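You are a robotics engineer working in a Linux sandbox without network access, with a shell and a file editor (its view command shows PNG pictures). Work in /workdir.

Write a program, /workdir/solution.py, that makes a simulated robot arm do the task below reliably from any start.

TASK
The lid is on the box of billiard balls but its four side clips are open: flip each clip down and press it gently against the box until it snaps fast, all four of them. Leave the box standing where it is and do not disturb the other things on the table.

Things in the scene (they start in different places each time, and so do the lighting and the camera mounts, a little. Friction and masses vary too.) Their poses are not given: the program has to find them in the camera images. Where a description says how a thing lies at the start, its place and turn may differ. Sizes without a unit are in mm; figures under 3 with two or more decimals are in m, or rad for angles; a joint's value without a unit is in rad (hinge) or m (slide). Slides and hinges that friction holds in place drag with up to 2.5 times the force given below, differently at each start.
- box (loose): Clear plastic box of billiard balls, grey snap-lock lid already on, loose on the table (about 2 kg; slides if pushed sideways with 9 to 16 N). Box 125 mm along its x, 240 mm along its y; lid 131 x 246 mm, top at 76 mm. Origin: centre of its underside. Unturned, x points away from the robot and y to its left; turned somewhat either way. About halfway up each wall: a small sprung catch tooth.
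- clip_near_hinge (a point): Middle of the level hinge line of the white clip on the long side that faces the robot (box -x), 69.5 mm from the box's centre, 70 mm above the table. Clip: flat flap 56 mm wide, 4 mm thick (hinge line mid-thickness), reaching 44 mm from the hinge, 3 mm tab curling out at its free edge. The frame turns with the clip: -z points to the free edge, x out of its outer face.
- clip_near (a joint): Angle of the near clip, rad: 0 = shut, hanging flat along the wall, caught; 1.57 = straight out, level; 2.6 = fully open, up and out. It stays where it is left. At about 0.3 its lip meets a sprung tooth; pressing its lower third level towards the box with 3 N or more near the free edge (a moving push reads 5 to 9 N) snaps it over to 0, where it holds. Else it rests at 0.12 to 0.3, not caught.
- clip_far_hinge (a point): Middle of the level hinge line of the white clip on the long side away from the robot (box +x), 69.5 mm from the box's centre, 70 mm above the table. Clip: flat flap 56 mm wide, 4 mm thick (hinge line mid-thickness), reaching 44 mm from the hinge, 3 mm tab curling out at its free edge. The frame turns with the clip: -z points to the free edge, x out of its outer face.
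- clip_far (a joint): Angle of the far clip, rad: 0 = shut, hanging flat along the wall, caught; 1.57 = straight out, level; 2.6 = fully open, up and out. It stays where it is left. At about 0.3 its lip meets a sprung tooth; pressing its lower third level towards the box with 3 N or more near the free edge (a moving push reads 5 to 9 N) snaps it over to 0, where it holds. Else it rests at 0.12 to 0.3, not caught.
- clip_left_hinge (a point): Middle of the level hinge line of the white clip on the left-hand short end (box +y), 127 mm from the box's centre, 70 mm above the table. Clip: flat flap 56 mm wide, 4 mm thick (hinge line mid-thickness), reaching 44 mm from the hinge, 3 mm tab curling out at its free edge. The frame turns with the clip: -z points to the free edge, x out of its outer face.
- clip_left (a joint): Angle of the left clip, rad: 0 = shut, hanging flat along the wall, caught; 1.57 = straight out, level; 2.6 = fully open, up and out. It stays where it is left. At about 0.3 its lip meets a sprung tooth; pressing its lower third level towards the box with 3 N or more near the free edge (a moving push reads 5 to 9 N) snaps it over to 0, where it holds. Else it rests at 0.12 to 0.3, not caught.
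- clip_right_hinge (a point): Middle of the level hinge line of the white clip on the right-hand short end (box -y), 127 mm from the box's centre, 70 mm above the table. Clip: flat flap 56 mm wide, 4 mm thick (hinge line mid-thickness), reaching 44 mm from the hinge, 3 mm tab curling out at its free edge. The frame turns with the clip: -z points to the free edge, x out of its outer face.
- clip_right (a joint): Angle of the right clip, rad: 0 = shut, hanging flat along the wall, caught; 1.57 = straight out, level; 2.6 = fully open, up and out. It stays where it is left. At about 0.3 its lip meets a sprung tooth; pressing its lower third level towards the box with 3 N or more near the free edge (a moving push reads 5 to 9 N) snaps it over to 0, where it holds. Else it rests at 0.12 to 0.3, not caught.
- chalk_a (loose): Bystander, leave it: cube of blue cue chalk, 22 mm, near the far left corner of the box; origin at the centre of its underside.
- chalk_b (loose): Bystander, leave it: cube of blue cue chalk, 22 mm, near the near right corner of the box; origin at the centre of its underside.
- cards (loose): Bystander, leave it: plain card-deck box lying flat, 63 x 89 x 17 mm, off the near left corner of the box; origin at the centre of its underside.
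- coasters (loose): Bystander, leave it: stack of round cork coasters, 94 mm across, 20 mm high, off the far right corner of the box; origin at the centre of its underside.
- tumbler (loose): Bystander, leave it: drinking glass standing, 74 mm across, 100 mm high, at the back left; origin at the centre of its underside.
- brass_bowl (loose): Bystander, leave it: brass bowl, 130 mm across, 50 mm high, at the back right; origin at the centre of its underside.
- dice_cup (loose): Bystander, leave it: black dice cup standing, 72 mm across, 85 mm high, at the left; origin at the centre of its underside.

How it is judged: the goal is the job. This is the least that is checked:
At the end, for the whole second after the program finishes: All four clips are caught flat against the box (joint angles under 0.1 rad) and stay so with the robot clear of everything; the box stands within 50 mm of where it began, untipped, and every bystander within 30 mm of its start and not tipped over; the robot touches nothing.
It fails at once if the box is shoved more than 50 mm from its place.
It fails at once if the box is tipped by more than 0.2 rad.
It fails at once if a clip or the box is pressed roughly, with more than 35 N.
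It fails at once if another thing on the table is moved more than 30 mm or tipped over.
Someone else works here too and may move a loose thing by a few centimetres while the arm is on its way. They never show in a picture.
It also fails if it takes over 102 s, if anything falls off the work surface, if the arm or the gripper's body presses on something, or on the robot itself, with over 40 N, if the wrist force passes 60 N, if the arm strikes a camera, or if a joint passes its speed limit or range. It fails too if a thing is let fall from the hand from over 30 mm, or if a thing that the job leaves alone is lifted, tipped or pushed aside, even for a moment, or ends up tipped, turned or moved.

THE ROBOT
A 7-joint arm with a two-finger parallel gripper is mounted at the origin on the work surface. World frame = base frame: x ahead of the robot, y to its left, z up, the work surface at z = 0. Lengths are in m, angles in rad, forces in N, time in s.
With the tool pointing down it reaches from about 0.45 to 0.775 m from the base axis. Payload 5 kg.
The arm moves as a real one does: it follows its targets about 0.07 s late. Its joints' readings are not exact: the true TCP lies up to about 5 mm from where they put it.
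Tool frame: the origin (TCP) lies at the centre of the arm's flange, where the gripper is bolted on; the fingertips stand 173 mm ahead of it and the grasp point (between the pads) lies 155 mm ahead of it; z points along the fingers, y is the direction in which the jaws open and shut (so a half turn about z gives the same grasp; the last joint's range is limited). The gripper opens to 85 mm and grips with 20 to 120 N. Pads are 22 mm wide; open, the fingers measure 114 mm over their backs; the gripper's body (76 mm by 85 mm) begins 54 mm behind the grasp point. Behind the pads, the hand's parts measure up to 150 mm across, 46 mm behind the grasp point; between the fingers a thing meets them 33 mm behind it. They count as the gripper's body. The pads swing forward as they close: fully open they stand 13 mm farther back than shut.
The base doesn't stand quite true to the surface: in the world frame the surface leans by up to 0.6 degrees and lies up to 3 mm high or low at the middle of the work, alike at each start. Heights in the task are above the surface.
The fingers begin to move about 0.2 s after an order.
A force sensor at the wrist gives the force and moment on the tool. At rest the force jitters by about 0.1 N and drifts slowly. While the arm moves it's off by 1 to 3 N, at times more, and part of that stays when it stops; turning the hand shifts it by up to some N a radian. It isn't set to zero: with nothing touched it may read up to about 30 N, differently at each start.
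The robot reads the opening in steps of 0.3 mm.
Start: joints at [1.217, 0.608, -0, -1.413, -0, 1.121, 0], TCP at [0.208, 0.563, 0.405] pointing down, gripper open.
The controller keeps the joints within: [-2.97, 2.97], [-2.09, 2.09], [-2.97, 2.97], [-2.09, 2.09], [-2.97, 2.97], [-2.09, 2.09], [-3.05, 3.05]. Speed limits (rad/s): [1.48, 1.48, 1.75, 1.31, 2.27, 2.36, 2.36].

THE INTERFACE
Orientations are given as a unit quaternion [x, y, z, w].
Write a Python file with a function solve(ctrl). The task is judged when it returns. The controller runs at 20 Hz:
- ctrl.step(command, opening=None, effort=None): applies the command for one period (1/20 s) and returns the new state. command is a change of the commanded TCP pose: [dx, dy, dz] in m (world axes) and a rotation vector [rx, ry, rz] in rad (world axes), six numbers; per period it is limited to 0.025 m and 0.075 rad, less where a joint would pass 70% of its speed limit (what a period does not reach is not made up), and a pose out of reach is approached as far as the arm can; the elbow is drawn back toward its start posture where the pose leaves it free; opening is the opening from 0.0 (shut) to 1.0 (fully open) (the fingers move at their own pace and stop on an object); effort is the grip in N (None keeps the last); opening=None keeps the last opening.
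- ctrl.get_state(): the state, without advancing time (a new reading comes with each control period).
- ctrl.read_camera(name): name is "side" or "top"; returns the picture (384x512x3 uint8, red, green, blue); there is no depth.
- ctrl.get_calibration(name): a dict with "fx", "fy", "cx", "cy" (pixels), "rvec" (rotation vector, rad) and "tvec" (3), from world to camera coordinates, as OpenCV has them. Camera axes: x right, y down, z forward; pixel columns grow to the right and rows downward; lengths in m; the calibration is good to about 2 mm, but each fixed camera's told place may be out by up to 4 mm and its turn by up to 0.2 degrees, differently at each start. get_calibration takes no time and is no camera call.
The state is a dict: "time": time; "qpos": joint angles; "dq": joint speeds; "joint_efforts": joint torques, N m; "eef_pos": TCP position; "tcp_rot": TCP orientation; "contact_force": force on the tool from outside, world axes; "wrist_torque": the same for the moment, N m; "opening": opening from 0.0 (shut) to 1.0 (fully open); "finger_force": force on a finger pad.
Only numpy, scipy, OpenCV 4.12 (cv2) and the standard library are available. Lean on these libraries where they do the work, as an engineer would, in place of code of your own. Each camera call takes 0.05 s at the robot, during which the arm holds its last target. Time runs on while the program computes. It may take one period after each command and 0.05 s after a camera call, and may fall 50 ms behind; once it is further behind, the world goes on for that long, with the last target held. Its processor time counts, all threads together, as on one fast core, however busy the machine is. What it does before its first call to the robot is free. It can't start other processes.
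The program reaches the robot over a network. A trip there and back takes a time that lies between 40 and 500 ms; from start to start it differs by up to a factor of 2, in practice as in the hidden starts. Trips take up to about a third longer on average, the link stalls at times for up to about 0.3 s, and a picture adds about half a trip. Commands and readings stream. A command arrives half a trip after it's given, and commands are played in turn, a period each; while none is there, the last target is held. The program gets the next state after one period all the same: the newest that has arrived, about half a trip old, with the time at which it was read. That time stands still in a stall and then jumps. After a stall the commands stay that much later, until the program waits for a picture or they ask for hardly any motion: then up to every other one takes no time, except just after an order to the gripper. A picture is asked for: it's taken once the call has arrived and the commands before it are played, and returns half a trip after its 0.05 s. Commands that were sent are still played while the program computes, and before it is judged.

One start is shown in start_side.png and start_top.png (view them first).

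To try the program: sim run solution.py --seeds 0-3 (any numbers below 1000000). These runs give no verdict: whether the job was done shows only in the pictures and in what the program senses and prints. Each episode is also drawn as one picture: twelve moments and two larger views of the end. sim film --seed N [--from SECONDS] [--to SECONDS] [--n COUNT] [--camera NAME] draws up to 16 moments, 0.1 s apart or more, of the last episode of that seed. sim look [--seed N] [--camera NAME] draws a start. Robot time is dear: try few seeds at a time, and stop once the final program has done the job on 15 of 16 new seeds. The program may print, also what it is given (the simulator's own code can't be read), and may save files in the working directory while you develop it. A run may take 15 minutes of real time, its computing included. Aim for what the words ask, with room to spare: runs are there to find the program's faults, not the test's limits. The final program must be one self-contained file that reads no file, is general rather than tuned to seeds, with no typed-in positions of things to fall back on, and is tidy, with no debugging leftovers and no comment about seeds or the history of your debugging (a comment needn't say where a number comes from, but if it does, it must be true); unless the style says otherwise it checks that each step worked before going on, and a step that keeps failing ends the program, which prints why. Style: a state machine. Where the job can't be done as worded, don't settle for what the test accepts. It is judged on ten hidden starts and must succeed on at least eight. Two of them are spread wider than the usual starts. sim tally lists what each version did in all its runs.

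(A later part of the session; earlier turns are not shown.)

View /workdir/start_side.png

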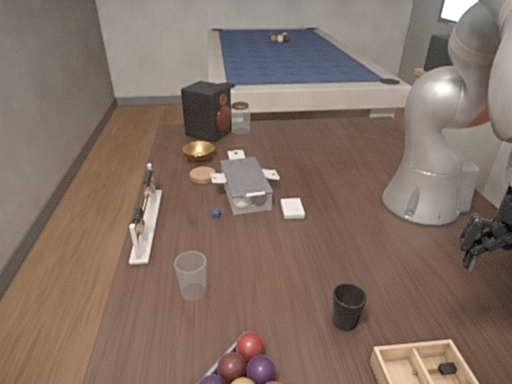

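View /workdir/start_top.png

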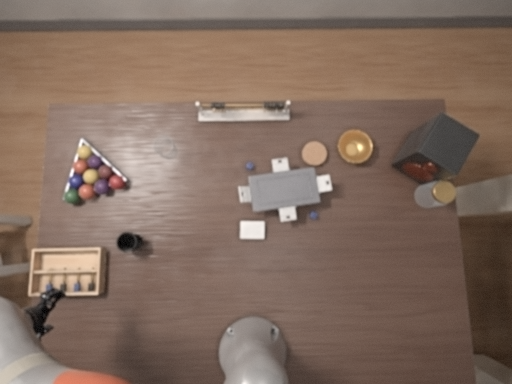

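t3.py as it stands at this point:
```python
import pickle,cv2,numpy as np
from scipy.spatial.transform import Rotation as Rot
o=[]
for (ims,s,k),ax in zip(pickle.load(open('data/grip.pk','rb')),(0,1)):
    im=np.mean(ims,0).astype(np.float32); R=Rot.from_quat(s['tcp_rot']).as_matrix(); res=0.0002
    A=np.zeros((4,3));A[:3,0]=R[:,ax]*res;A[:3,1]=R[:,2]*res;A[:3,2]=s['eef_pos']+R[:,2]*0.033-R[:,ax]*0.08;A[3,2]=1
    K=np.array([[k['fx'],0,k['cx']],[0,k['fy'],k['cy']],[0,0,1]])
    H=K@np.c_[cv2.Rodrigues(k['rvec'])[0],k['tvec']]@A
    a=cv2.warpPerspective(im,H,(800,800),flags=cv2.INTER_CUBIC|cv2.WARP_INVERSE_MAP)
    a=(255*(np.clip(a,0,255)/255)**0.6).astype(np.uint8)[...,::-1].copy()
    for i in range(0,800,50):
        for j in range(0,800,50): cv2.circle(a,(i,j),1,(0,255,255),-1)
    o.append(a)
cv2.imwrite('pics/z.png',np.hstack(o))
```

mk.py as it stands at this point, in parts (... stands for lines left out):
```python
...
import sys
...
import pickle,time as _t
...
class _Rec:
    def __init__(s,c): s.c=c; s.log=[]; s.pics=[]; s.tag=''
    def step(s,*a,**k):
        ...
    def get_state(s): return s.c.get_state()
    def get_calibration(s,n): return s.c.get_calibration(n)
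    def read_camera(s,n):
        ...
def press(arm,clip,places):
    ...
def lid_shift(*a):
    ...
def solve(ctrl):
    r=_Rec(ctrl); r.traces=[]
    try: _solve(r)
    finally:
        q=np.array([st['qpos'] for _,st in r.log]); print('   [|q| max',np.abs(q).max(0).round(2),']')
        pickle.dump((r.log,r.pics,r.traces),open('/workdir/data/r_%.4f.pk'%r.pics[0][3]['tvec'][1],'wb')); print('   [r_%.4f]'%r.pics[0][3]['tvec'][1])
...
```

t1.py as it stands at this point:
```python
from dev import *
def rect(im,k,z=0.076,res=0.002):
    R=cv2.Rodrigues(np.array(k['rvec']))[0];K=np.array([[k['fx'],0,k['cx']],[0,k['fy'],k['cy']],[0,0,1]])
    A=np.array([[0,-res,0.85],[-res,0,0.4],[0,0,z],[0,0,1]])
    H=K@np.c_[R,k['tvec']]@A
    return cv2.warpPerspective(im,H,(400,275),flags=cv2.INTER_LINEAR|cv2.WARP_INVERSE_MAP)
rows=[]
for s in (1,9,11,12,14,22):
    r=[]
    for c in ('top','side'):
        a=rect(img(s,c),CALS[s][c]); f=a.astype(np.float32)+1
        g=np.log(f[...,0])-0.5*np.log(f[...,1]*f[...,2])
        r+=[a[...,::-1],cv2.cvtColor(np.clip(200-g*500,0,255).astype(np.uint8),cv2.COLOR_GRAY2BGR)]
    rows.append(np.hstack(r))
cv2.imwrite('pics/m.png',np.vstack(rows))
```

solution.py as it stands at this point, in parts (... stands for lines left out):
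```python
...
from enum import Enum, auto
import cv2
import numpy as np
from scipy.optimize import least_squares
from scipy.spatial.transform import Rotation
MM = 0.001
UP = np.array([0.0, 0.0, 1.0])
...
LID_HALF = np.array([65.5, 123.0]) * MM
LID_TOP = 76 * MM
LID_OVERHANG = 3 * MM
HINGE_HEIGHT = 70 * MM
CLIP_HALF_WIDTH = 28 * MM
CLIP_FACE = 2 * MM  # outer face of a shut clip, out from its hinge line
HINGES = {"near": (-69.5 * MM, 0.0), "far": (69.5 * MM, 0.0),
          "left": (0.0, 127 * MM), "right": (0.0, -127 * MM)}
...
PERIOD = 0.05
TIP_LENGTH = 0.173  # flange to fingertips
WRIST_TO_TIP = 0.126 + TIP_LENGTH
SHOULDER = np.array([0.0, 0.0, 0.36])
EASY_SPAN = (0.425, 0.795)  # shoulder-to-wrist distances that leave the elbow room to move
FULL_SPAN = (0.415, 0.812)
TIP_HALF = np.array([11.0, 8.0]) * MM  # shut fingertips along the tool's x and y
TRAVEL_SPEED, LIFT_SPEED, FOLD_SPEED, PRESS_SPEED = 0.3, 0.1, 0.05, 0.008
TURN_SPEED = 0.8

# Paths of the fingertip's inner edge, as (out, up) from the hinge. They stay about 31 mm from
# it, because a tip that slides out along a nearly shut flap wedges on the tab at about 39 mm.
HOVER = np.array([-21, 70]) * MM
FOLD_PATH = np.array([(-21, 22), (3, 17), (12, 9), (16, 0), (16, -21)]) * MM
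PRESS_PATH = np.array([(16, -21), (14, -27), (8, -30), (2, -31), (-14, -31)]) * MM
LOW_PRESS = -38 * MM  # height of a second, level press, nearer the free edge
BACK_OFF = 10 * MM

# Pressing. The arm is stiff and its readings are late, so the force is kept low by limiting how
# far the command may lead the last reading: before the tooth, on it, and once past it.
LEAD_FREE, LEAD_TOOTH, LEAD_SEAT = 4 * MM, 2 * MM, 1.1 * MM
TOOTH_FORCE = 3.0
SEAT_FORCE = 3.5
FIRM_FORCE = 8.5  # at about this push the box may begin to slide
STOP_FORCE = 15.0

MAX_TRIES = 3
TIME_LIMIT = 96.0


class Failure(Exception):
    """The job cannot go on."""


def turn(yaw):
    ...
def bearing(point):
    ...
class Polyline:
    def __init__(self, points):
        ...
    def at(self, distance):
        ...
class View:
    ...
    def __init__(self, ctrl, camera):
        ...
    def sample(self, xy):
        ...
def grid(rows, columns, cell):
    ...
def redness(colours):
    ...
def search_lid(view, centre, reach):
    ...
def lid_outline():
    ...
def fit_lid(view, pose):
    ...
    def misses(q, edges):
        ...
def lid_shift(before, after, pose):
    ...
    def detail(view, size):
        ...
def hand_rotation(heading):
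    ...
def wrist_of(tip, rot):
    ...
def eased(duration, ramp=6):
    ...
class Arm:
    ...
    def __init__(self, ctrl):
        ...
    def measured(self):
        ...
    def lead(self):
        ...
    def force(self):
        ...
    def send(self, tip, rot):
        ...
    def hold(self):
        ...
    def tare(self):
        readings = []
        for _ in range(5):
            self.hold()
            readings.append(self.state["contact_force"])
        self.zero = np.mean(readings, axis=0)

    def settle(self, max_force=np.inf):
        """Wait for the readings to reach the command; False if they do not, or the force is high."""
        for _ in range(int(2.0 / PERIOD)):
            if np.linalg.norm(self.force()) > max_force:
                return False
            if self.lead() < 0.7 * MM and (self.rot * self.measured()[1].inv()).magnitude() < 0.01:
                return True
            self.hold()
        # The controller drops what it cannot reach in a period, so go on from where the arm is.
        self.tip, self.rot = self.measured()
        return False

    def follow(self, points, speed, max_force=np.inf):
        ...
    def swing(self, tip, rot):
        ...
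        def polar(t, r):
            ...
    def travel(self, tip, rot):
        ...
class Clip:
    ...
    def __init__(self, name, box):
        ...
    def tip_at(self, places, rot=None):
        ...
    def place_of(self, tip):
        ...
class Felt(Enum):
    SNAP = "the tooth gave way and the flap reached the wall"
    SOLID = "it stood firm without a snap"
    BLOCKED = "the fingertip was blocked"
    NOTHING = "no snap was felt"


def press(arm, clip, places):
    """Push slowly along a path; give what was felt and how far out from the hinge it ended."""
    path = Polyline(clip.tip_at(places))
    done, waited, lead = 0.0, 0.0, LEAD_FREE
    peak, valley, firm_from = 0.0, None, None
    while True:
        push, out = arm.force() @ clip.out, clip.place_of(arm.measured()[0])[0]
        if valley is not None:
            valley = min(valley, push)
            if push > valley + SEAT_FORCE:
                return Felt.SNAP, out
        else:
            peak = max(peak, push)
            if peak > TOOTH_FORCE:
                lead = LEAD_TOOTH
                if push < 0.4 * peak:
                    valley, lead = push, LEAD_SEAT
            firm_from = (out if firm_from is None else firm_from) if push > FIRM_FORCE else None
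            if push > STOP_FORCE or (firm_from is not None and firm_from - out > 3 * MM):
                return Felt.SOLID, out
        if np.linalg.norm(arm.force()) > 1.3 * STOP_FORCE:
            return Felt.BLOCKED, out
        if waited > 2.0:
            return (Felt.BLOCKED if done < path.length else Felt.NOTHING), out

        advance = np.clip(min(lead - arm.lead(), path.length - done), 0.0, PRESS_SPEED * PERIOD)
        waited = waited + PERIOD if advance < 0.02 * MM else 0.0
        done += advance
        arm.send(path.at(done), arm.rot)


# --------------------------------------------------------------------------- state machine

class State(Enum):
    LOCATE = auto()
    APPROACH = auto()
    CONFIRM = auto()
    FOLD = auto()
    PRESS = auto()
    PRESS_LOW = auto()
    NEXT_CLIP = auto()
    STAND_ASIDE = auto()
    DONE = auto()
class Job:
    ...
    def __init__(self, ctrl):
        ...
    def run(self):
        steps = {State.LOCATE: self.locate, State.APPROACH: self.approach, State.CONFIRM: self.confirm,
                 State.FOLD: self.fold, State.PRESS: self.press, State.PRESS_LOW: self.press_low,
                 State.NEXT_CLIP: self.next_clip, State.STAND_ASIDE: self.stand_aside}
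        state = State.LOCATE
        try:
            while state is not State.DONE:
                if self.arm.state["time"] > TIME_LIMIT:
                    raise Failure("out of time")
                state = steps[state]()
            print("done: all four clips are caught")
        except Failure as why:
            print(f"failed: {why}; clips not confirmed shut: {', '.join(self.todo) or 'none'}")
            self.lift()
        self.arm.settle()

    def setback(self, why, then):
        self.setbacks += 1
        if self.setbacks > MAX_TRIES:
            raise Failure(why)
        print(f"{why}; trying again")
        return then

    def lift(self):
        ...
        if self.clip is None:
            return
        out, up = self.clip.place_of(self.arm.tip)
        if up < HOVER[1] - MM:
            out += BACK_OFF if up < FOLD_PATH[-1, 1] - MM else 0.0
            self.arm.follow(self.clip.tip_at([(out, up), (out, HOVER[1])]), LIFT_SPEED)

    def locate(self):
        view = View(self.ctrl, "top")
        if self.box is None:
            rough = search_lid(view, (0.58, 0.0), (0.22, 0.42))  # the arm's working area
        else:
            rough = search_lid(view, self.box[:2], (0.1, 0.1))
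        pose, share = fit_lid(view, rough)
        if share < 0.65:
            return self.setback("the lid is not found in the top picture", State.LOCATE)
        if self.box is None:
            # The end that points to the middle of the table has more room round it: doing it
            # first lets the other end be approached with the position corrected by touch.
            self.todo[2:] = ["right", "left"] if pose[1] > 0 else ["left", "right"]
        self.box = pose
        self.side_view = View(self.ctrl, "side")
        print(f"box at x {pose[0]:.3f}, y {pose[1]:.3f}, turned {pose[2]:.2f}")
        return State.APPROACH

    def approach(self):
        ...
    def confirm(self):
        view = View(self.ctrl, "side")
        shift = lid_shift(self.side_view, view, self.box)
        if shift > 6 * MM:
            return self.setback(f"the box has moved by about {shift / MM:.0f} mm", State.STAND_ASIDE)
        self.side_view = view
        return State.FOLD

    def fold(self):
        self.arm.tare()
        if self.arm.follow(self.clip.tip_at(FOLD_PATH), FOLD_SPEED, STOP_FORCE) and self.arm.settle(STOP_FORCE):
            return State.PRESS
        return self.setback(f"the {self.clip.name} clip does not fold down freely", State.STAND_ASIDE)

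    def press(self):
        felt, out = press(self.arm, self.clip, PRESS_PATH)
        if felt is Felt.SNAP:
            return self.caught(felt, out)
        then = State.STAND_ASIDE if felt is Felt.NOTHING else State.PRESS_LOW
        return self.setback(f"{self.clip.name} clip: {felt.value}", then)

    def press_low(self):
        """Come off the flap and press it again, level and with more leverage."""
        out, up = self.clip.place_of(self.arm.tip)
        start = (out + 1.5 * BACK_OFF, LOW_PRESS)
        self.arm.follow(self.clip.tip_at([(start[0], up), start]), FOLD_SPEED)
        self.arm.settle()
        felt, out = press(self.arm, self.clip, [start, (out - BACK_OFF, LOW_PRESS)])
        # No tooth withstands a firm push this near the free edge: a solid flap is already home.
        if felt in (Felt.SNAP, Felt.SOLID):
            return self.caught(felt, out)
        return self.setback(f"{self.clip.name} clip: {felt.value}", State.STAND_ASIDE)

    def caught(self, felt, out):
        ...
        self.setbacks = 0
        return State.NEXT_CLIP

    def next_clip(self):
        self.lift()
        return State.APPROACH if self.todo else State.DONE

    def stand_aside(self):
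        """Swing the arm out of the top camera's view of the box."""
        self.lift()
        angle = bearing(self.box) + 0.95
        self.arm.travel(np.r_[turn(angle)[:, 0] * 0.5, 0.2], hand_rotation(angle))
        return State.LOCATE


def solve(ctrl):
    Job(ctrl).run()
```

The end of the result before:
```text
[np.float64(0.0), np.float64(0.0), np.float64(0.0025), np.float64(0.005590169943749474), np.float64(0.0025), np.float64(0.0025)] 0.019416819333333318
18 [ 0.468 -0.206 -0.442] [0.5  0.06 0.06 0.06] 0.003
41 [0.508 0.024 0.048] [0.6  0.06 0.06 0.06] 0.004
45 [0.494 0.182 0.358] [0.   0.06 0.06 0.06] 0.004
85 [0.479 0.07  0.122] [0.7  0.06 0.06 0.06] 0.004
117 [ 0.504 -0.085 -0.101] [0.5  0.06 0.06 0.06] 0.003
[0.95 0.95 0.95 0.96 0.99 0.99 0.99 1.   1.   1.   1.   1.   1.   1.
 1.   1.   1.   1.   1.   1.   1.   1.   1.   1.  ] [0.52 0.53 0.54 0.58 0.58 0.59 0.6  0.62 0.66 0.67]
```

```bash
cd /workdir; sed -i 's/if shift > 6 \* MM/if shift > 9 * MM/; s/^BACK_OFF = 10/BACK_OFF = 12/; s/out + 1.5 \* BACK_OFF/out + BACK_OFF/' solution.py; python3 mk.py; sim run devrun.py --seeds 85; sim run devrun.py --seeds 12
```

```text
seed 85: ran (46.54 s)
  peaks (forces smoothed over 0.04 s; joint_speed as a share of its limit): {'wrist_N': 10.12, 'joint_speed': 0.46}
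  printed:
    box at x 0.492, y 0.065, turned 0.10
       [shift 0.0]   [near t=10.4 dur 3.8 onset 6.1 travel 6.6 pre 0.1 peak 9.8 Fz 0.9/-2.5 off-vertical 0.60]
    near clip caught: the tooth gave way and the flap reached the wall, -2.4 mm from where expected
       [shift 0.0]   [far t=20.6 dur 3.5 onset 10.0 travel 7.3 pre 0.5 peak 6.7 Fz 6.4/-0.1 off-vertical 0.06]
    far clip caught: the tooth gave way and the flap reached the wall, +0.7 mm from where expected
       [shift 0.0]   [right t=33.1 dur 5.1 onset 4.3 travel 8.4 pre 0.7 peak 8.9 Fz 1.1/-3.6 off-vertical 0.06]
    right clip caught: the tooth gave way and the flap reached the wall, -6.2 mm from where expected
       [shift 0.0]   [left t=43.3 dur 3.6 onset 8.8 travel 7.2 pre 0.6 peak 8.9 Fz 5.1/-1.2 off-vertical 0.06]
    left clip caught: the tooth gave way and the flap reached the wall, -0.4 mm from where expected
    done: all four clips are caught
       [|q| max [1.22 0.9  0.55 2.05 0.48 1.12 1.89] ]
       [r_0.5862]
seed 85 drawn, picture: /workdir/pics/film_30_85.png
1 run
seed 12: ran (52.39 s)
  peaks (forces smoothed over 0.04 s; joint_speed as a share of its limit): {'wrist_N': 10.64, 'joint_speed': 0.47}
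  printed:
    box at x 0.501, y -0.154, turned -0.15
       [shift 0.0]   [near t=13.4 dur 4.4 onset 7.5 travel 7.8 pre 0.2 peak 7.3 Fz 3.2/-1.5 off-vertical 0.21]
    near clip caught: the tooth gave way and the flap reached the wall, -2.3 mm from where expected
       [shift 0.0]   [far t=24.7 dur 4.3 onset 8.4 travel 7.9 pre 0.4 peak 7.8 Fz 3.9/-2.1 off-vertical 0.06]
    far clip caught: the tooth gave way and the flap reached the wall, -1.5 mm from where expected
       [shift 0.0]   [left t=37.2 dur 4.4 onset 10.1 travel 7.3 pre 0.2 peak 6.3 Fz 7.6/-0.2 off-vertical 0.06]
    left clip caught: the tooth gave way and the flap reached the wall, +0.7 mm from where expected
       [shift 0.0]   [right t=48.8 dur 4.5 onset 9.9 travel 8.1 pre 0.2 peak 6.0 Fz 7.0/-0.1 off-vertical 0.06]
    right clip caught: the tooth gave way and the flap reached the wall, -0.1 mm from where expected
    done: all four clips are caught
       [|q| max [1.22 0.94 0.3  2.05 0.42 1.12 1.78] ]
       [r_0.5784]
seed 12 drawn, picture: /workdir/pics/film_31_12.png
1 run
```

View /workdir/pics/film_30_85.png

```bash
cd /workdir; cat > tr.py <<'E'
import pickle,sys,numpy as np,cv2
fs=sys.argv[1:]
rows=[]
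for f in fs:
    L,P,T=pickle.load(open(f'data/r_{f}.pk','rb')); row=[]
    for n,t in T[:5]:
        im=np.full((220,320,3),255,np.uint8)
        X=lambda o:(20-o)*10;Y=lambda F:160-F*10
        for F in(0,5,10): cv2.line(im,(0,Y(F)),(320,Y(F)),(200,200,200))
        for o in(10,2,-5): cv2.line(im,(X(o),0),(X(o),220),(200,200,200))
        for c,col in((3,(255,150,0)),(2,(0,0,255))): cv2.polylines(im,[np.c_[X(t[:,0]),Y(t[:,c])].astype(np.int32)],False,col,1,cv2.LINE_AA)
        cv2.putText(im,f+' '+n,(5,15),0,.5,(0,0,0)); row.append(im)
    row+=[np.full((220,320,3),255,np.uint8)]*(5-len(row)); rows.append(np.hstack(row))
cv2.imwrite('pics/z.png',np.vstack(rows))
E
python3 tr.py 0.5862 0.5784
```

View /workdir/pics/z.png

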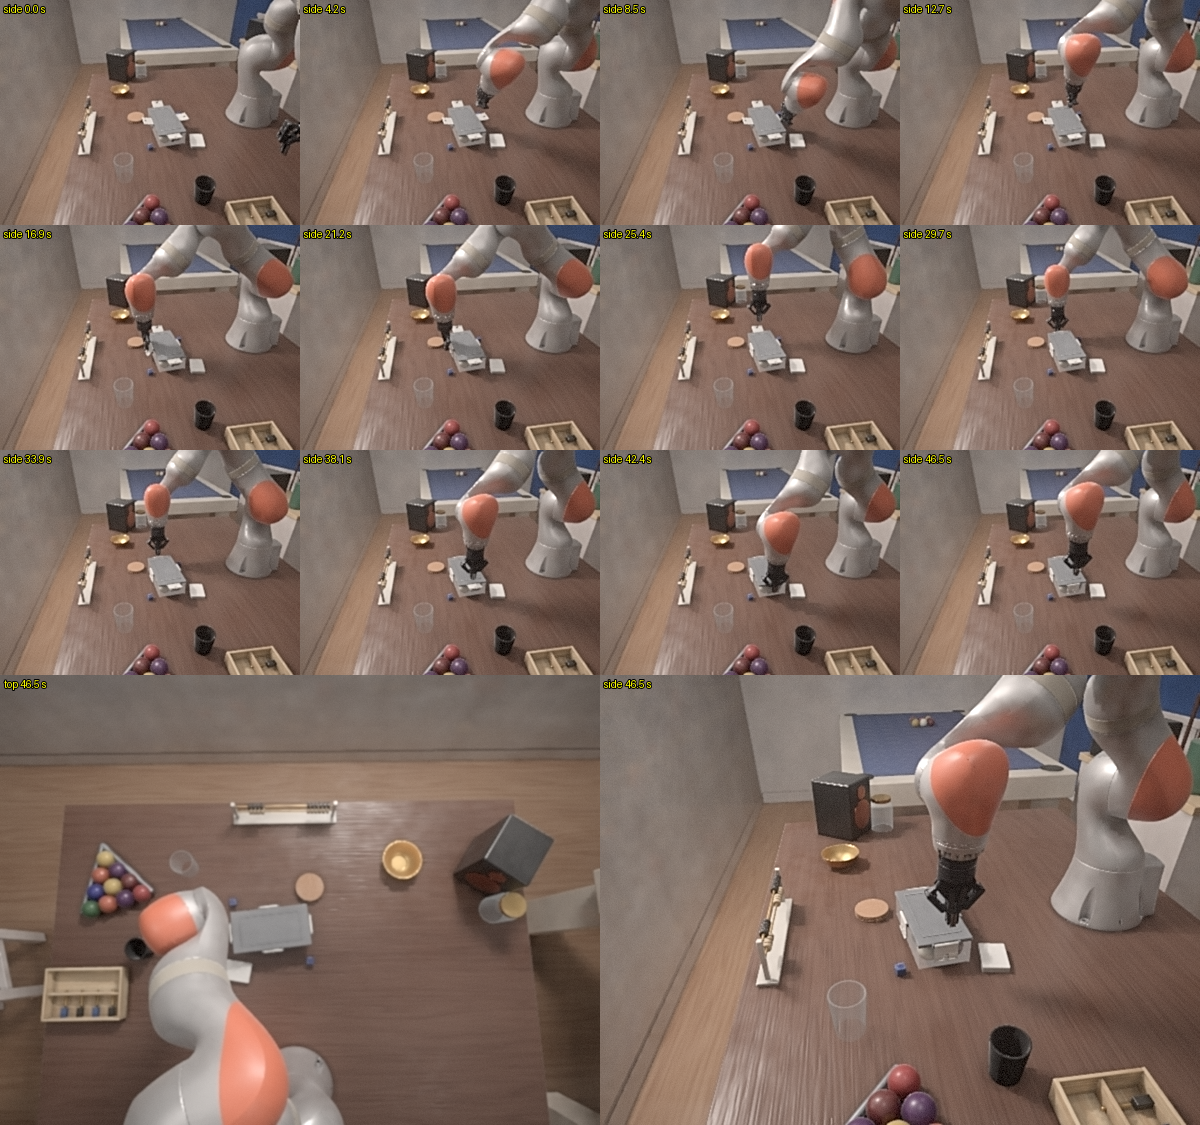

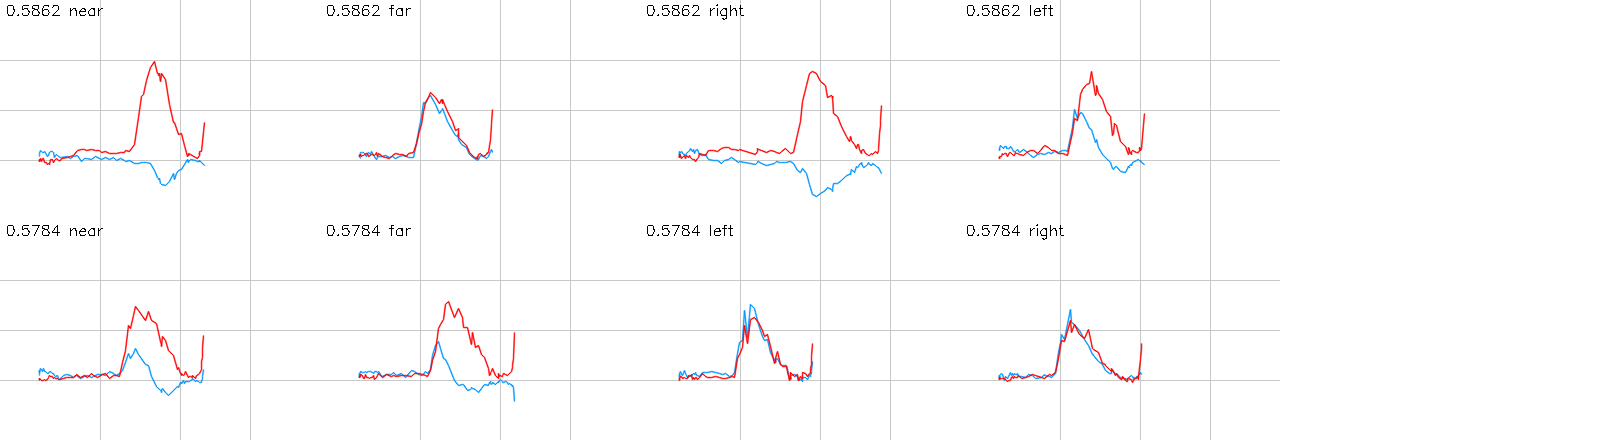

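```bash
cd /workdir; python3 - <<'E'
s=open('solution.py').read()
def rep(a,b):
    global s
    assert s.count(a)==1,a
    s=s.replace(a,b)
rep("(8, -30), (2, -31), (-14, -31)]","(8, -30.5), (2, -32), (-6, -33), (-14, -33)]")
rep("They stay about 31 mm","They stay about 32 mm")
rep("peak, valley, firm_from = 0.0, None, None","peak, valley, tooth_from, firm_from = 0.0, None, None, None")
rep("""                lead = LEAD_TOOTH
                if push < 0.4 * peak:
""","""                lead, tooth_from = LEAD_TOOTH, out if tooth_from is None else tooth_from
                if push < 0.4 * peak and tooth_from - out > 2.5 * MM:
""")
rep("""    STAND_ASIDE = auto()
""","""    LOOK_AGAIN = auto()
    RETIRE = auto()
""")
s=s.replace("State.STAND_ASIDE: self.stand_aside}","State.LOOK_AGAIN: self.look_again, State.RETIRE: self.retire}").replace("State.STAND_ASIDE","State.LOOK_AGAIN")
rep("if self.todo else State.DONE","if self.todo else State.RETIRE")
i=s.index("    def stand_aside"); j=s.index("def solve")
s=s[:i]+'''    def look_again(self):
        self.stand_aside()
        return State.LOCATE

    def retire(self):
        self.stand_aside()
        return State.DONE


'''+s[j:]
rep("    def locate(self):",'''    def stand_aside(self):
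        """Swing the arm clear of the box and out of the top camera's view of it."""
        self.lift()
        angle = bearing(self.box) + 0.95
        self.arm.travel(np.r_[turn(angle)[:, 0] * 0.5, 0.2], hand_rotation(angle))

    def locate(self):''')
rep("""            self.lift()
        self.arm.settle()
""","""            self.lift()
            self.arm.settle()
""")
open('solution.py','w').write(s)
m=open('mk.py').read()
m=m.replace("    try: _solve(r)\n","    try:\n        _solve(r); r.read_camera('top'); r.read_camera('side')\n")
open('mk.py','w').write(m)
E
cat > df.py <<'E'
import pickle,sys,numpy as np,cv2
rows=[]
for f in sys.argv[1:]:
    L,P,T=pickle.load(open(f'data/r_{f}.pk','rb'))
    t=[p[2] for p in P if p[0]=='top'];s=[p[2] for p in P if p[0]=='side']
    c=lambda a:cv2.resize(a[110:270,130:390],None,fx=1.7,fy=1.7,interpolation=cv2.INTER_CUBIC)
    d=np.clip(128+2*(t[-1].astype(int)-t[0]),0,255).astype(np.uint8)
    e=cv2.resize(s[-1][130:310,150:350],(302,272),interpolation=cv2.INTER_CUBIC)
    rows.append(cv2.putText(np.hstack([c(t[0]),c(t[-1]),c(d),e])[...,::-1].copy(),f,(5,20),0,.6,(0,255,255)))
cv2.imwrite('pics/m.png',np.vstack(rows))
E
python3 mk.py; for s in 39 116 23 108; do sim run devrun.py --seeds $s; done > o.txt; cat o.txt; python3 df.py $(grep -o 'r_0\.[0-9]*' o.txt | cut -c3-)
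```

View /workdir/pics/m.png

```text
seed 39: ran (56.28 s)
  peaks (forces smoothed over 0.04 s; joint_speed as a share of its limit): {'wrist_N': 11.46, 'joint_speed': 0.55}
  printed:
    box at x 0.594, y -0.096, turned 0.33
       [shift 0.0]   [near t=13.8 dur 5.3 onset 7.3 travel 8.3 pre 0.2 peak 6.5 Fz 4.5/-0.2 off-vertical 0.06]
    near clip caught: the tooth gave way and the flap reached the wall, -3.0 mm from where expected
       [shift 0.0]   [far t=24.7 dur 4.2 onset 8.5 travel 7.7 pre 0.1 peak 7.2 Fz 5.2/0.1 off-vertical 0.06]
    far clip caught: the tooth gave way and the flap reached the wall, -1.2 mm from where expected
       [shift 0.0]   [left t=37.4 dur 4.6 onset 11.8 travel 7.2 pre 0.7 peak 7.1 Fz 8.3/-0.1 off-vertical 0.06]
    left clip caught: the tooth gave way and the flap reached the wall, +2.5 mm from where expected
       [shift 0.0]   [right t=48.8 dur 4.3 onset 10.2 travel 8.1 pre 0.6 peak 5.9 Fz 6.9/-0.0 off-vertical 0.06]
    right clip caught: the tooth gave way and the flap reached the wall, +0.1 mm from where expected
    done: all four clips are caught
       [|q| max [1.22 1.08 0.36 1.82 0.2  1.19 1.39] ]
       [r_0.5759]
seed 39 drawn, picture: /workdir/pics/film_32_39.png
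1 run
seed 116: ran (60.12 s)
  peaks (forces smoothed over 0.04 s; joint_speed as a share of its limit): {'wrist_N': 10.58, 'joint_speed': 0.65}
  printed:
    box at x 0.635, y 0.116, turned -0.16
       [shift 0.0]   [near t=14.2 dur 6.1 onset 6.0 travel 7.9 pre 0.5 peak 7.6 Fz 3.5/-1.2 off-vertical 0.06]
    near clip caught: the tooth gave way and the flap reached the wall, -3.9 mm from where expected
       [shift 0.0]   [far t=26.5 dur 5.1 onset 9.0 travel 7.6 pre 0.5 peak 7.3 Fz 5.7/0.0 off-vertical 0.06]
    far clip caught: the tooth gave way and the flap reached the wall, -0.5 mm from where expected
       [shift 0.0]   [right t=40.6 dur 5.9 onset 7.3 travel 8.1 pre 0.5 peak 7.7 Fz 2.4/-0.5 off-vertical 0.06]
    right clip caught: the tooth gave way and the flap reached the wall, -2.8 mm from where expected
       [shift 0.0]   [left t=53.1 dur 5.0 onset 8.3 travel 7.4 pre 0.4 peak 7.9 Fz 4.4/0.2 off-vertical 0.06]
    left clip caught: the tooth gave way and the flap reached the wall, -1.1 mm from where expected
    done: all four clips are caught
       [|q| max [1.22 1.21 0.27 1.77 0.19 1.33 1.52] ]
       [r_0.5615]
seed 116 drawn, picture: /workdir/pics/film_33_116.png
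1 run
seed 23: ran (52.23 s)
  peaks (forces smoothed over 0.04 s; joint_speed as a share of its limit): {'wrist_N': 12.6, 'joint_speed': 0.54}
  printed:
    box at x 0.583, y -0.189, turned 0.53
       [shift 0.0]   [near t=13.0 dur 4.8 onset 5.4 travel 8.8 pre 0.5 peak 7.3 Fz 3.2/-1.7 off-vertical 0.06]
    near clip caught: the tooth gave way and the flap reached the wall, -5.4 mm from where expected
       [shift 0.0]   [far t=23.3 dur 4.0 onset 8.4 travel 7.7 pre 0.5 peak 6.7 Fz 5.6/-0.0 off-vertical 0.06]
    far clip caught: the tooth gave way and the flap reached the wall, -1.3 mm from where expected
       [shift 0.0]   [left t=33.9 dur 3.1 onset 13.1 travel 7.0 pre 0.7 peak 7.1 Fz 8.0/0.2 off-vertical 0.06]
    left clip caught: the tooth gave way and the flap reached the wall, +4.1 mm from where expected
       [shift 0.0]   [right t=44.9 dur 3.8 onset 10.2 travel 8.1 pre 0.4 peak 5.6 Fz 6.9/-0.2 off-vertical 0.06]
    right clip caught: the tooth gave way and the flap reached the wall, +0.1 mm from where expected
    done: all four clips are caught
       [|q| max [1.22 1.18 0.29 1.83 0.17 1.3  1.08] ]
       [r_0.5616]
seed 23 drawn, picture: /workdir/pics/film_34_23.png
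1 run
seed 108: ran (54.71 s)
  peaks (forces smoothed over 0.04 s; joint_speed as a share of its limit): {'wrist_N': 13.72, 'joint_speed': 0.39}
  printed:
    box at x 0.482, y -0.006, turned -0.63
       [shift 0.0]   [near t=11.8 dur 3.7 onset 11.0 travel 6.6 pre 0.3 peak 6.1 Fz 6.4/-0.1 off-vertical 0.21]
    near clip caught: the tooth gave way and the flap reached the wall, +2.3 mm from where expected
       [shift 0.0]   [far t=23.6 dur 4.8 onset 9.6 travel 7.7 pre 0.6 peak 7.1 Fz 8.0/0.1 off-vertical 0.06]
    far clip caught: the tooth gave way and the flap reached the wall, -0.0 mm from where expected
       [shift 0.0]   [left t=35.9 dur 4.2 onset 12.7 travel 7.0 pre 0.6 peak 6.9 Fz 8.3/-0.2 off-vertical 0.06]
    left clip caught: the tooth gave way and the flap reached the wall, +3.8 mm from where expected
       [shift 0.0]   [right t=47.7 dur 4.5 onset 8.6 travel 7.7 pre 0.4 peak 6.0 Fz 7.3/-0.1 off-vertical 0.12]
    right clip caught: the tooth gave way and the flap reached the wall, -1.0 mm from where expected
    done: all four clips are caught
       [|q| max [1.22 0.88 0.47 2.02 0.24 1.12 1.41] ]
       [r_0.5915]
seed 108 drawn, picture: /workdir/pics/film_35_108.png
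1 run
```

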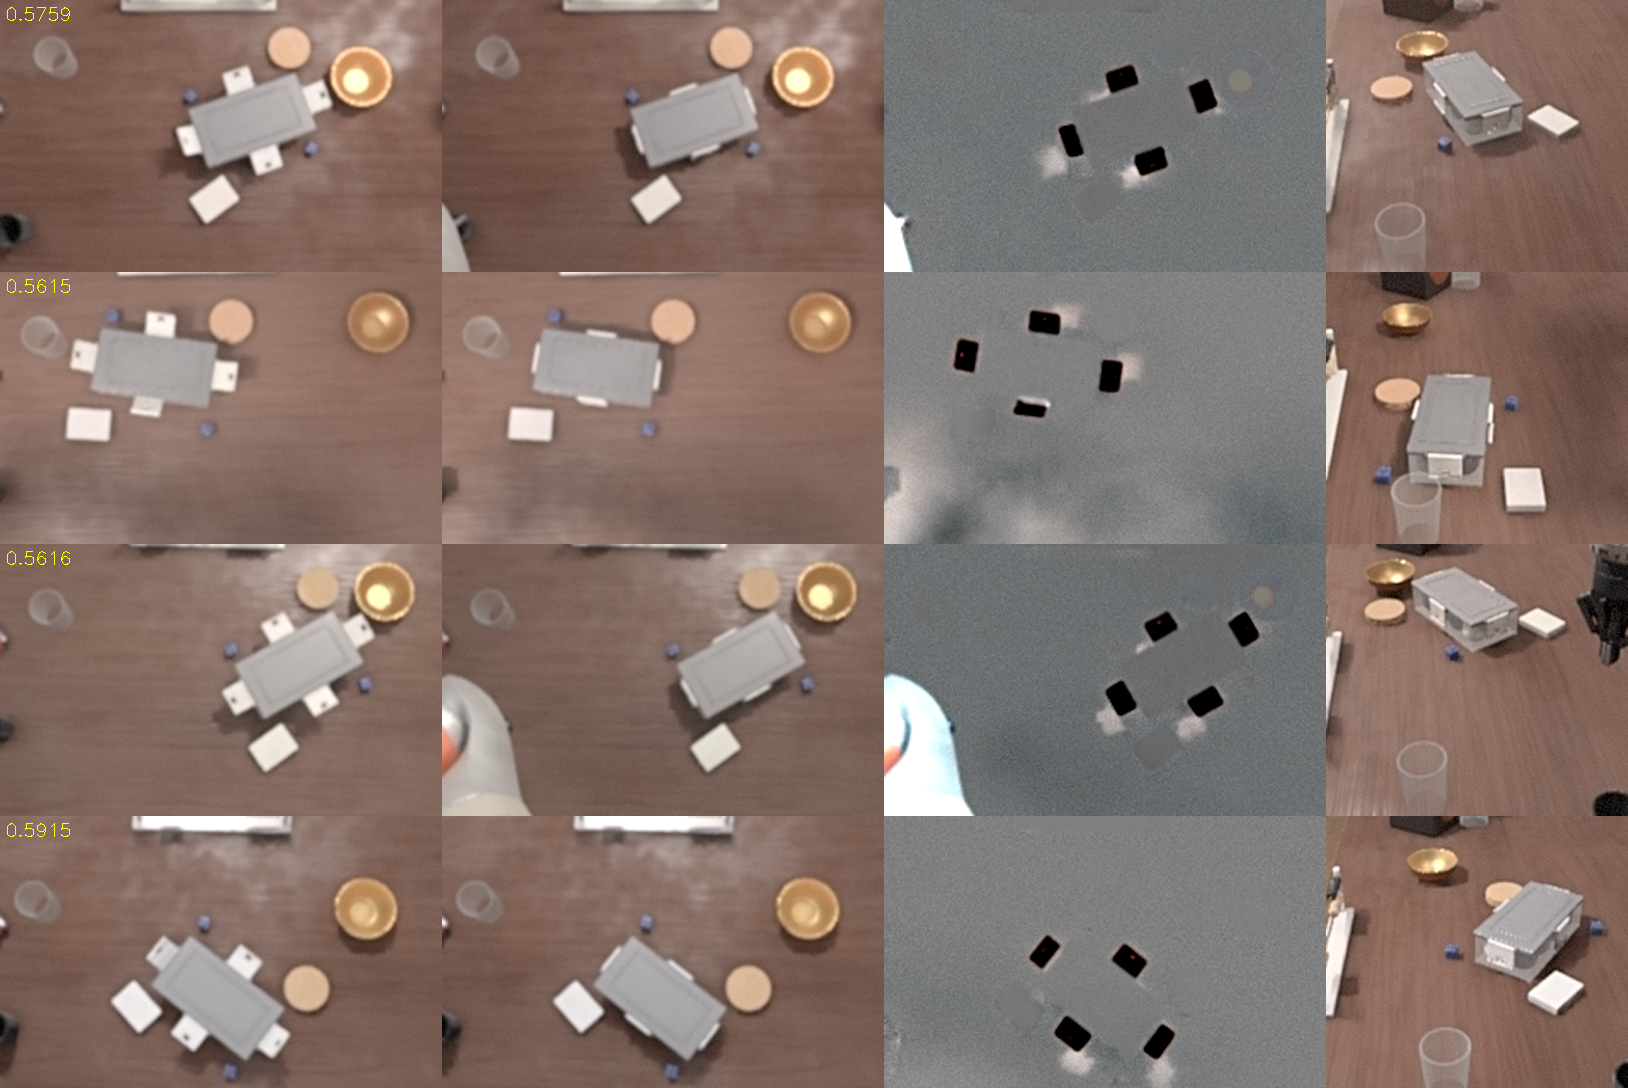

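```bash
cd /workdir; cat > mv.py <<'E'
import pickle,sys,numpy as np,cv2
import solution as S
class C:
    def __init__(s,im,k): s.im,s.k=im,k
    def read_camera(s,n): return s.im
    def get_calibration(s,n): return s.k
def shift(a,b,c,r):
    f=lambda im:cv2.getRectSubPix(im.astype(np.float32).mean(-1),(2*r,2*r),c)
    return cv2.findTransformECC(f(a),f(b),np.eye(2,3,dtype=np.float32),cv2.MOTION_TRANSLATION)[1][:,2]*3.7
for f in sys.argv[1:]:
    L,P,T=pickle.load(open(f'data/r_{f}.pk','rb'))
    t=[p for p in P if p[0]=='top']; v=[S.View(C(p[2],p[3]),'') for p in (t[0],t[-1])]
    p0=S.fit_lid(v[0],S.search_lid(v[0],(.58,0),(.22,.42)))[0]; p1,sh=S.fit_lid(v[1],S.search_lid(v[1],p0[:2],(.1,.1)))
    a=t[0][2].astype(np.float32); g=cv2.blur(a[...,0]+a[...,1]-2*a[...,2],(25,25))[110:200,300:400]; c=np.array(cv2.minMaxLoc(g)[3])+[300.,110.]
    print(f,'box',((p1-p0)*1e3).round(1),round(sh,2),'bowl',c,shift(t[0][2],t[-1][2],tuple(c),22).round(2))
E
python3 mv.py 0.5759 0.5615 0.5616 0.5915
cat > inj1.py <<'E'
# first pictures are shifted, as if the box had stood 25 mm elsewhere; near press 10 mm too high
_V=View.__init__; _n={'top':0,'side':0}
def _init(self,ctrl,camera):
    _V(self,ctrl,camera); _n[camera]+=1
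    if _n[camera]==1: self.homography=self.homography@np.array([[1,0,0.012],[0,1,-0.02],[0,0,1]])
View.__init__=_init
PRESS_PATH=np.array([(16,-21),(10,-21),(-14,-21)])*MM
E
python3 mk.py inj1.py; sim run devrun.py --seeds 3
```

```text
0.5759 box [-0.2 -0.3  1.3] 1.0 bowl [342. 154.] [-0.57  0.87]
0.5615 box [-0.1  0.2 -1.2] 0.98 bowl [353. 138.] [0.07 0.03]
0.5616 box [ 0.  -0.3  0.4] 0.92 bowl [356. 137.] [-0.92  1.26]
0.5915 box [-0.3  0.1 -3.8] 1.0 bowl [345. 163.] [0.04 0.01]
seed 3: ran (79.98 s, 0.06 s of it while the program computed)
  peaks (forces smoothed over 0.04 s; joint_speed as a share of its limit): {'wrist_N': 12.2, 'joint_speed': 0.51}
  printed:
    box at x 0.554, y 0.040, turned -0.34
       [shift 23.6]the box has moved by about 24 mm; trying again
    box at x 0.567, y 0.019, turned -0.34
       [shift 0.0]   [near t=18.1 dur 2.9 onset 9.0 travel 3.7 pre 0.7 peak 12.5 Fz 1.2/-0.5 off-vertical 0.06]
    near clip: it stood firm without a snap; trying again
       [near t=23.7 dur 4.2 onset 9.2 travel 8.5 pre 0.1 peak 6.5 Fz 1.4/-2.7 off-vertical 0.06]
    near clip caught: the tooth gave way and the flap reached the wall, -1.4 mm from where expected
       [shift 3.5]   [far t=33.5 dur 2.7 onset 6.7 travel 3.7 pre 1.3 peak 9.5 Fz 1.2/-3.3 off-vertical 0.06]
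    far clip: it stood firm without a snap; trying again
       [far t=39.5 dur 4.7 onset 8.8 travel 11.4 pre 0.1 peak 7.0 Fz 4.3/-2.8 off-vertical 0.06]
    far clip caught: the tooth gave way and the flap reached the wall, -4.5 mm from where expected
       [shift 5.0]   [right t=50.8 dur 3.2 onset 3.3 travel 3.7 pre 1.5 peak 9.6 Fz 1.0/-3.5 off-vertical 0.06]
    right clip: it stood firm without a snap; trying again
       [right t=57.5 dur 5.4 onset 5.8 travel 12.1 pre 0.1 peak 5.9 Fz 4.7/-1.3 off-vertical 0.06]
    right clip caught: the tooth gave way and the flap reached the wall, -8.2 mm from where expected
       [shift 2.5]   [left t=67.7 dur 2.7 onset 6.1 travel 3.6 pre 1.2 peak 9.3 Fz 0.8/-3.4 off-vertical 0.06]
    left clip: it stood firm without a snap; trying again
       [left t=73.3 dur 4.3 onset 6.7 travel 9.0 pre 0.0 peak 7.0 Fz 0.4/-3.5 off-vertical 0.06]
    left clip caught: the tooth gave way and the flap reached the wall, -4.3 mm from where expected
    done: all four clips are caught
       [|q| max [1.22 1.03 0.32 1.94 0.2  1.12 1.52] ]
       [r_0.5615]
seed 3 drawn, picture: /workdir/pics/film_36_3.png
1 run
```

```bash
cd /workdir; cat > t7.py <<'E'
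import pickle,numpy as np,cv2
o=[]
for f,c in (('0.5759',(342,154)),('0.5616',(356,137))):
    L,P,T=pickle.load(open(f'data/r_{f}.pk','rb'))
    t=[p[2].astype(np.float32) for p in P if p[0]=='top']
    a,b=[x[c[1]-30:c[1]+30,c[0]-30:c[0]+30] for x in (t[0],t[-1])]
    yy,xx=np.mgrid[-30:30,-30:30]; m=((np.hypot(xx,yy)<23)&((xx>-9)|(yy<0))&((xx>0)|(yy<8))).astype(np.uint8)
    g=lambda x:x.mean(-1)
    gy,gx=np.gradient(g(a)); A=np.c_[gx[m>0],gy[m>0],g(a)[m>0],np.ones(m.sum())]
    print(f,-np.linalg.lstsq(A,(g(b)-g(a))[m>0],rcond=None)[0][:2]*3.7,'mm')
    o.append(np.hstack([cv2.resize(np.clip(x,0,255).astype(np.uint8),(360,360),interpolation=cv2.INTER_CUBIC) for x in (a,b,128+5*(b-a),a*m[...,None])])[...,::-1])
cv2.imwrite('pics/z.png',np.vstack(o))
E
python3 t7.py
```

View /workdir/pics/z.png

```text
0.5759 [-0.04594392  0.0521339 ] mm
0.5616 [-0.09372818  0.06593362] mm
```

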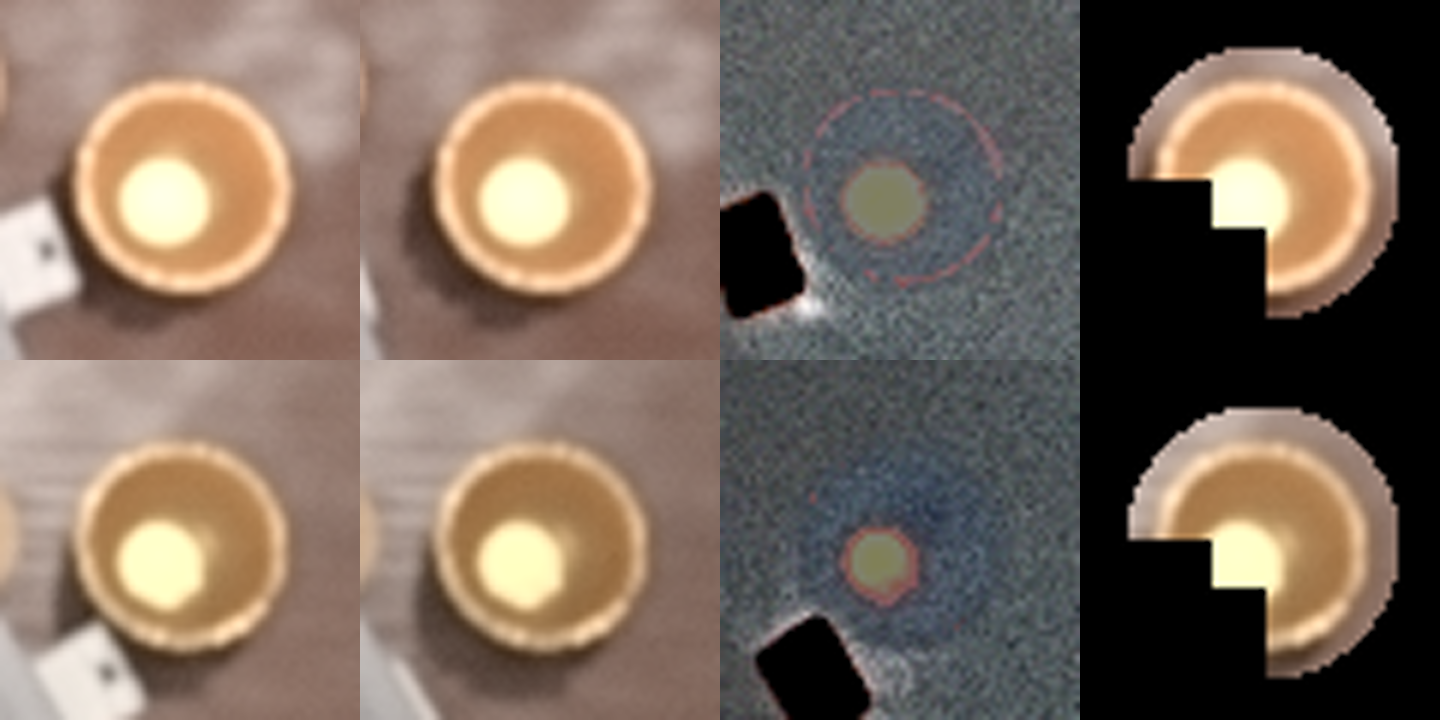

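```bash
cd /workdir; python3 - <<'E'
s=open('solution.py').read()
def rep(a,b,n=1):
    global s
    assert s.count(a)==n,a
    s=s.replace(a,b)
rep("def settle(self, max_force=np.inf):","def settle(self, tolerance=0.7 * MM, max_force=np.inf):")
rep("self.lead() < 0.7 * MM and","self.lead() < tolerance and")
rep("""        if self.arm.follow(self.clip.tip_at(FOLD_PATH), FOLD_SPEED, STOP_FORCE) and self.arm.settle(STOP_FORCE):
""","""        if (self.arm.follow(self.clip.tip_at(FOLD_PATH), FOLD_SPEED, STOP_FORCE)
                and self.arm.settle(LEAD_TOOTH, STOP_FORCE)):
""")
rep("""        view = View(self.ctrl, "top")
""","""        # The side picture comes first, so that a move between the two is noticed later on.
        self.side_view = View(self.ctrl, "side")
        view = View(self.ctrl, "top")
""")
rep("""        self.box = pose
        self.side_view = View(self.ctrl, "side")
""","""        self.box = pose
""")
rep("def press(arm, clip, places):","def push_along(arm, clip, places):")
rep("= press(self.arm","= push_along(self.arm",2)
rep("""    peak, valley, tooth_from, firm_from = 0.0, None, None, None
""","""    peak, valley = 0.0, None  # the push on the tooth, and after the tooth has given way
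    tooth_from = firm_from = None  # where the push first passed TOOTH_FORCE and FIRM_FORCE
""")
rep("""                lead, tooth_from = LEAD_TOOTH, out if tooth_from is None else tooth_from
""","""                lead = LEAD_TOOTH
                tooth_from = out if tooth_from is None else tooth_from
""")
rep("MAX_TRIES = 3\n","MAX_TRIES = 3\nMAX_SETBACKS = 3  # per clip\n")
rep("self.setbacks > MAX_TRIES","self.setbacks > MAX_SETBACKS")
open('solution.py','w').write(s)
E
sim run solution.py --seeds 1000-1003 | tee f1.txt
cat > chk.py <<'E'
import sys,re,cv2,numpy as np,subprocess,shutil
rows=[]
for s,p in re.findall(r'seed (\d+) drawn, picture: (\S+)',open(sys.argv[1]).read()):
    q=subprocess.check_output(['sim','look','--seed',s,'--camera','top'],text=True).split()[1]
    a=cv2.resize(cv2.imread(q),(600,450),interpolation=cv2.INTER_LINEAR); f=cv2.imread(p); b=f[675:,:600]
    c=lambda x:cv2.resize(x[125:320,120:460],None,fx=1.3,fy=1.3,interpolation=cv2.INTER_CUBIC)
    d=np.clip(128+2*(b.astype(int)-a),0,255).astype(np.uint8)
    e=cv2.resize(f[675:,600:][150:365,180:420],(283,c(a).shape[0]),interpolation=cv2.INTER_CUBIC)
    rows.append(cv2.putText(np.hstack([c(a),c(b),c(d),e]),s,(5,20),0,.6,(0,255,255)))
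cv2.imwrite('pics/m.png',np.vstack(rows))
E
python3 chk.py f1.txt
```

View /workdir/pics/m.png

```text
seed 1000: ran (55.73 s)
  peaks (forces smoothed over 0.04 s; joint_speed as a share of its limit): {'wrist_N': 10.27, 'joint_speed': 0.59}
  printed:
    box at x 0.585, y -0.185, turned -0.59
    near clip caught: the tooth gave way and the flap reached the wall, +0.8 mm from where expected
    far clip caught: the tooth gave way and the flap reached the wall, -0.5 mm from where expected
    left clip caught: the tooth gave way and the flap reached the wall, -0.2 mm from where expected
    right clip caught: the tooth gave way and the flap reached the wall, -1.0 mm from where expected
    done: all four clips are caught
seed 1001: ran (56.0 s)
  peaks (forces smoothed over 0.04 s; joint_speed as a share of its limit): {'wrist_N': 14.5, 'joint_speed': 0.38}
  printed:
    box at x 0.474, y 0.160, turned -0.28
    near clip caught: the tooth gave way and the flap reached the wall, +2.7 mm from where expected
    far clip caught: the tooth gave way and the flap reached the wall, -0.3 mm from where expected
    right clip caught: the tooth gave way and the flap reached the wall, -7.2 mm from where expected
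    left clip caught: the tooth gave way and the flap reached the wall, -1.0 mm from where expected
    done: all four clips are caught
seed 1002: ran (51.23 s)
  peaks (forces smoothed over 0.04 s; joint_speed as a share of its limit): {'wrist_N': 10.78, 'joint_speed': 0.54}
  printed:
    box at x 0.598, y -0.041, turned 0.33
    near clip caught: the tooth gave way and the flap reached the wall, +0.3 mm from where expected
    far clip caught: the tooth gave way and the flap reached the wall, -1.2 mm from where expected
    left clip caught: the tooth gave way and the flap reached the wall, +6.8 mm from where expected
    right clip caught: the tooth gave way and the flap reached the wall, +0.1 mm from where expected
    done: all four clips are caught
seed 1003: ran (49.97 s)
  peaks (forces smoothed over 0.04 s; joint_speed as a share of its limit): {'wrist_N': 12.53, 'joint_speed': 0.49}
  printed:
    box at x 0.522, y -0.002, turned -0.04
    near clip caught: the tooth gave way and the flap reached the wall, +0.8 mm from where expected
    far clip caught: the tooth gave way and the flap reached the wall, -0.5 mm from where expected
    left clip caught: the tooth gave way and the flap reached the wall, +0.9 mm from where expected
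    right clip caught: the tooth gave way and the flap reached the wall, -0.4 mm from where expected
    done: all four clips are caught
seed 1000 drawn, picture: /workdir/pics/film_40_1000.png
seed 1001 drawn, picture: /workdir/pics/film_40_1001.png
seed 1002 drawn, picture: /workdir/pics/film_40_1002.png
seed 1003 drawn, picture: /workdir/pics/film_40_1003.png
4 run
```

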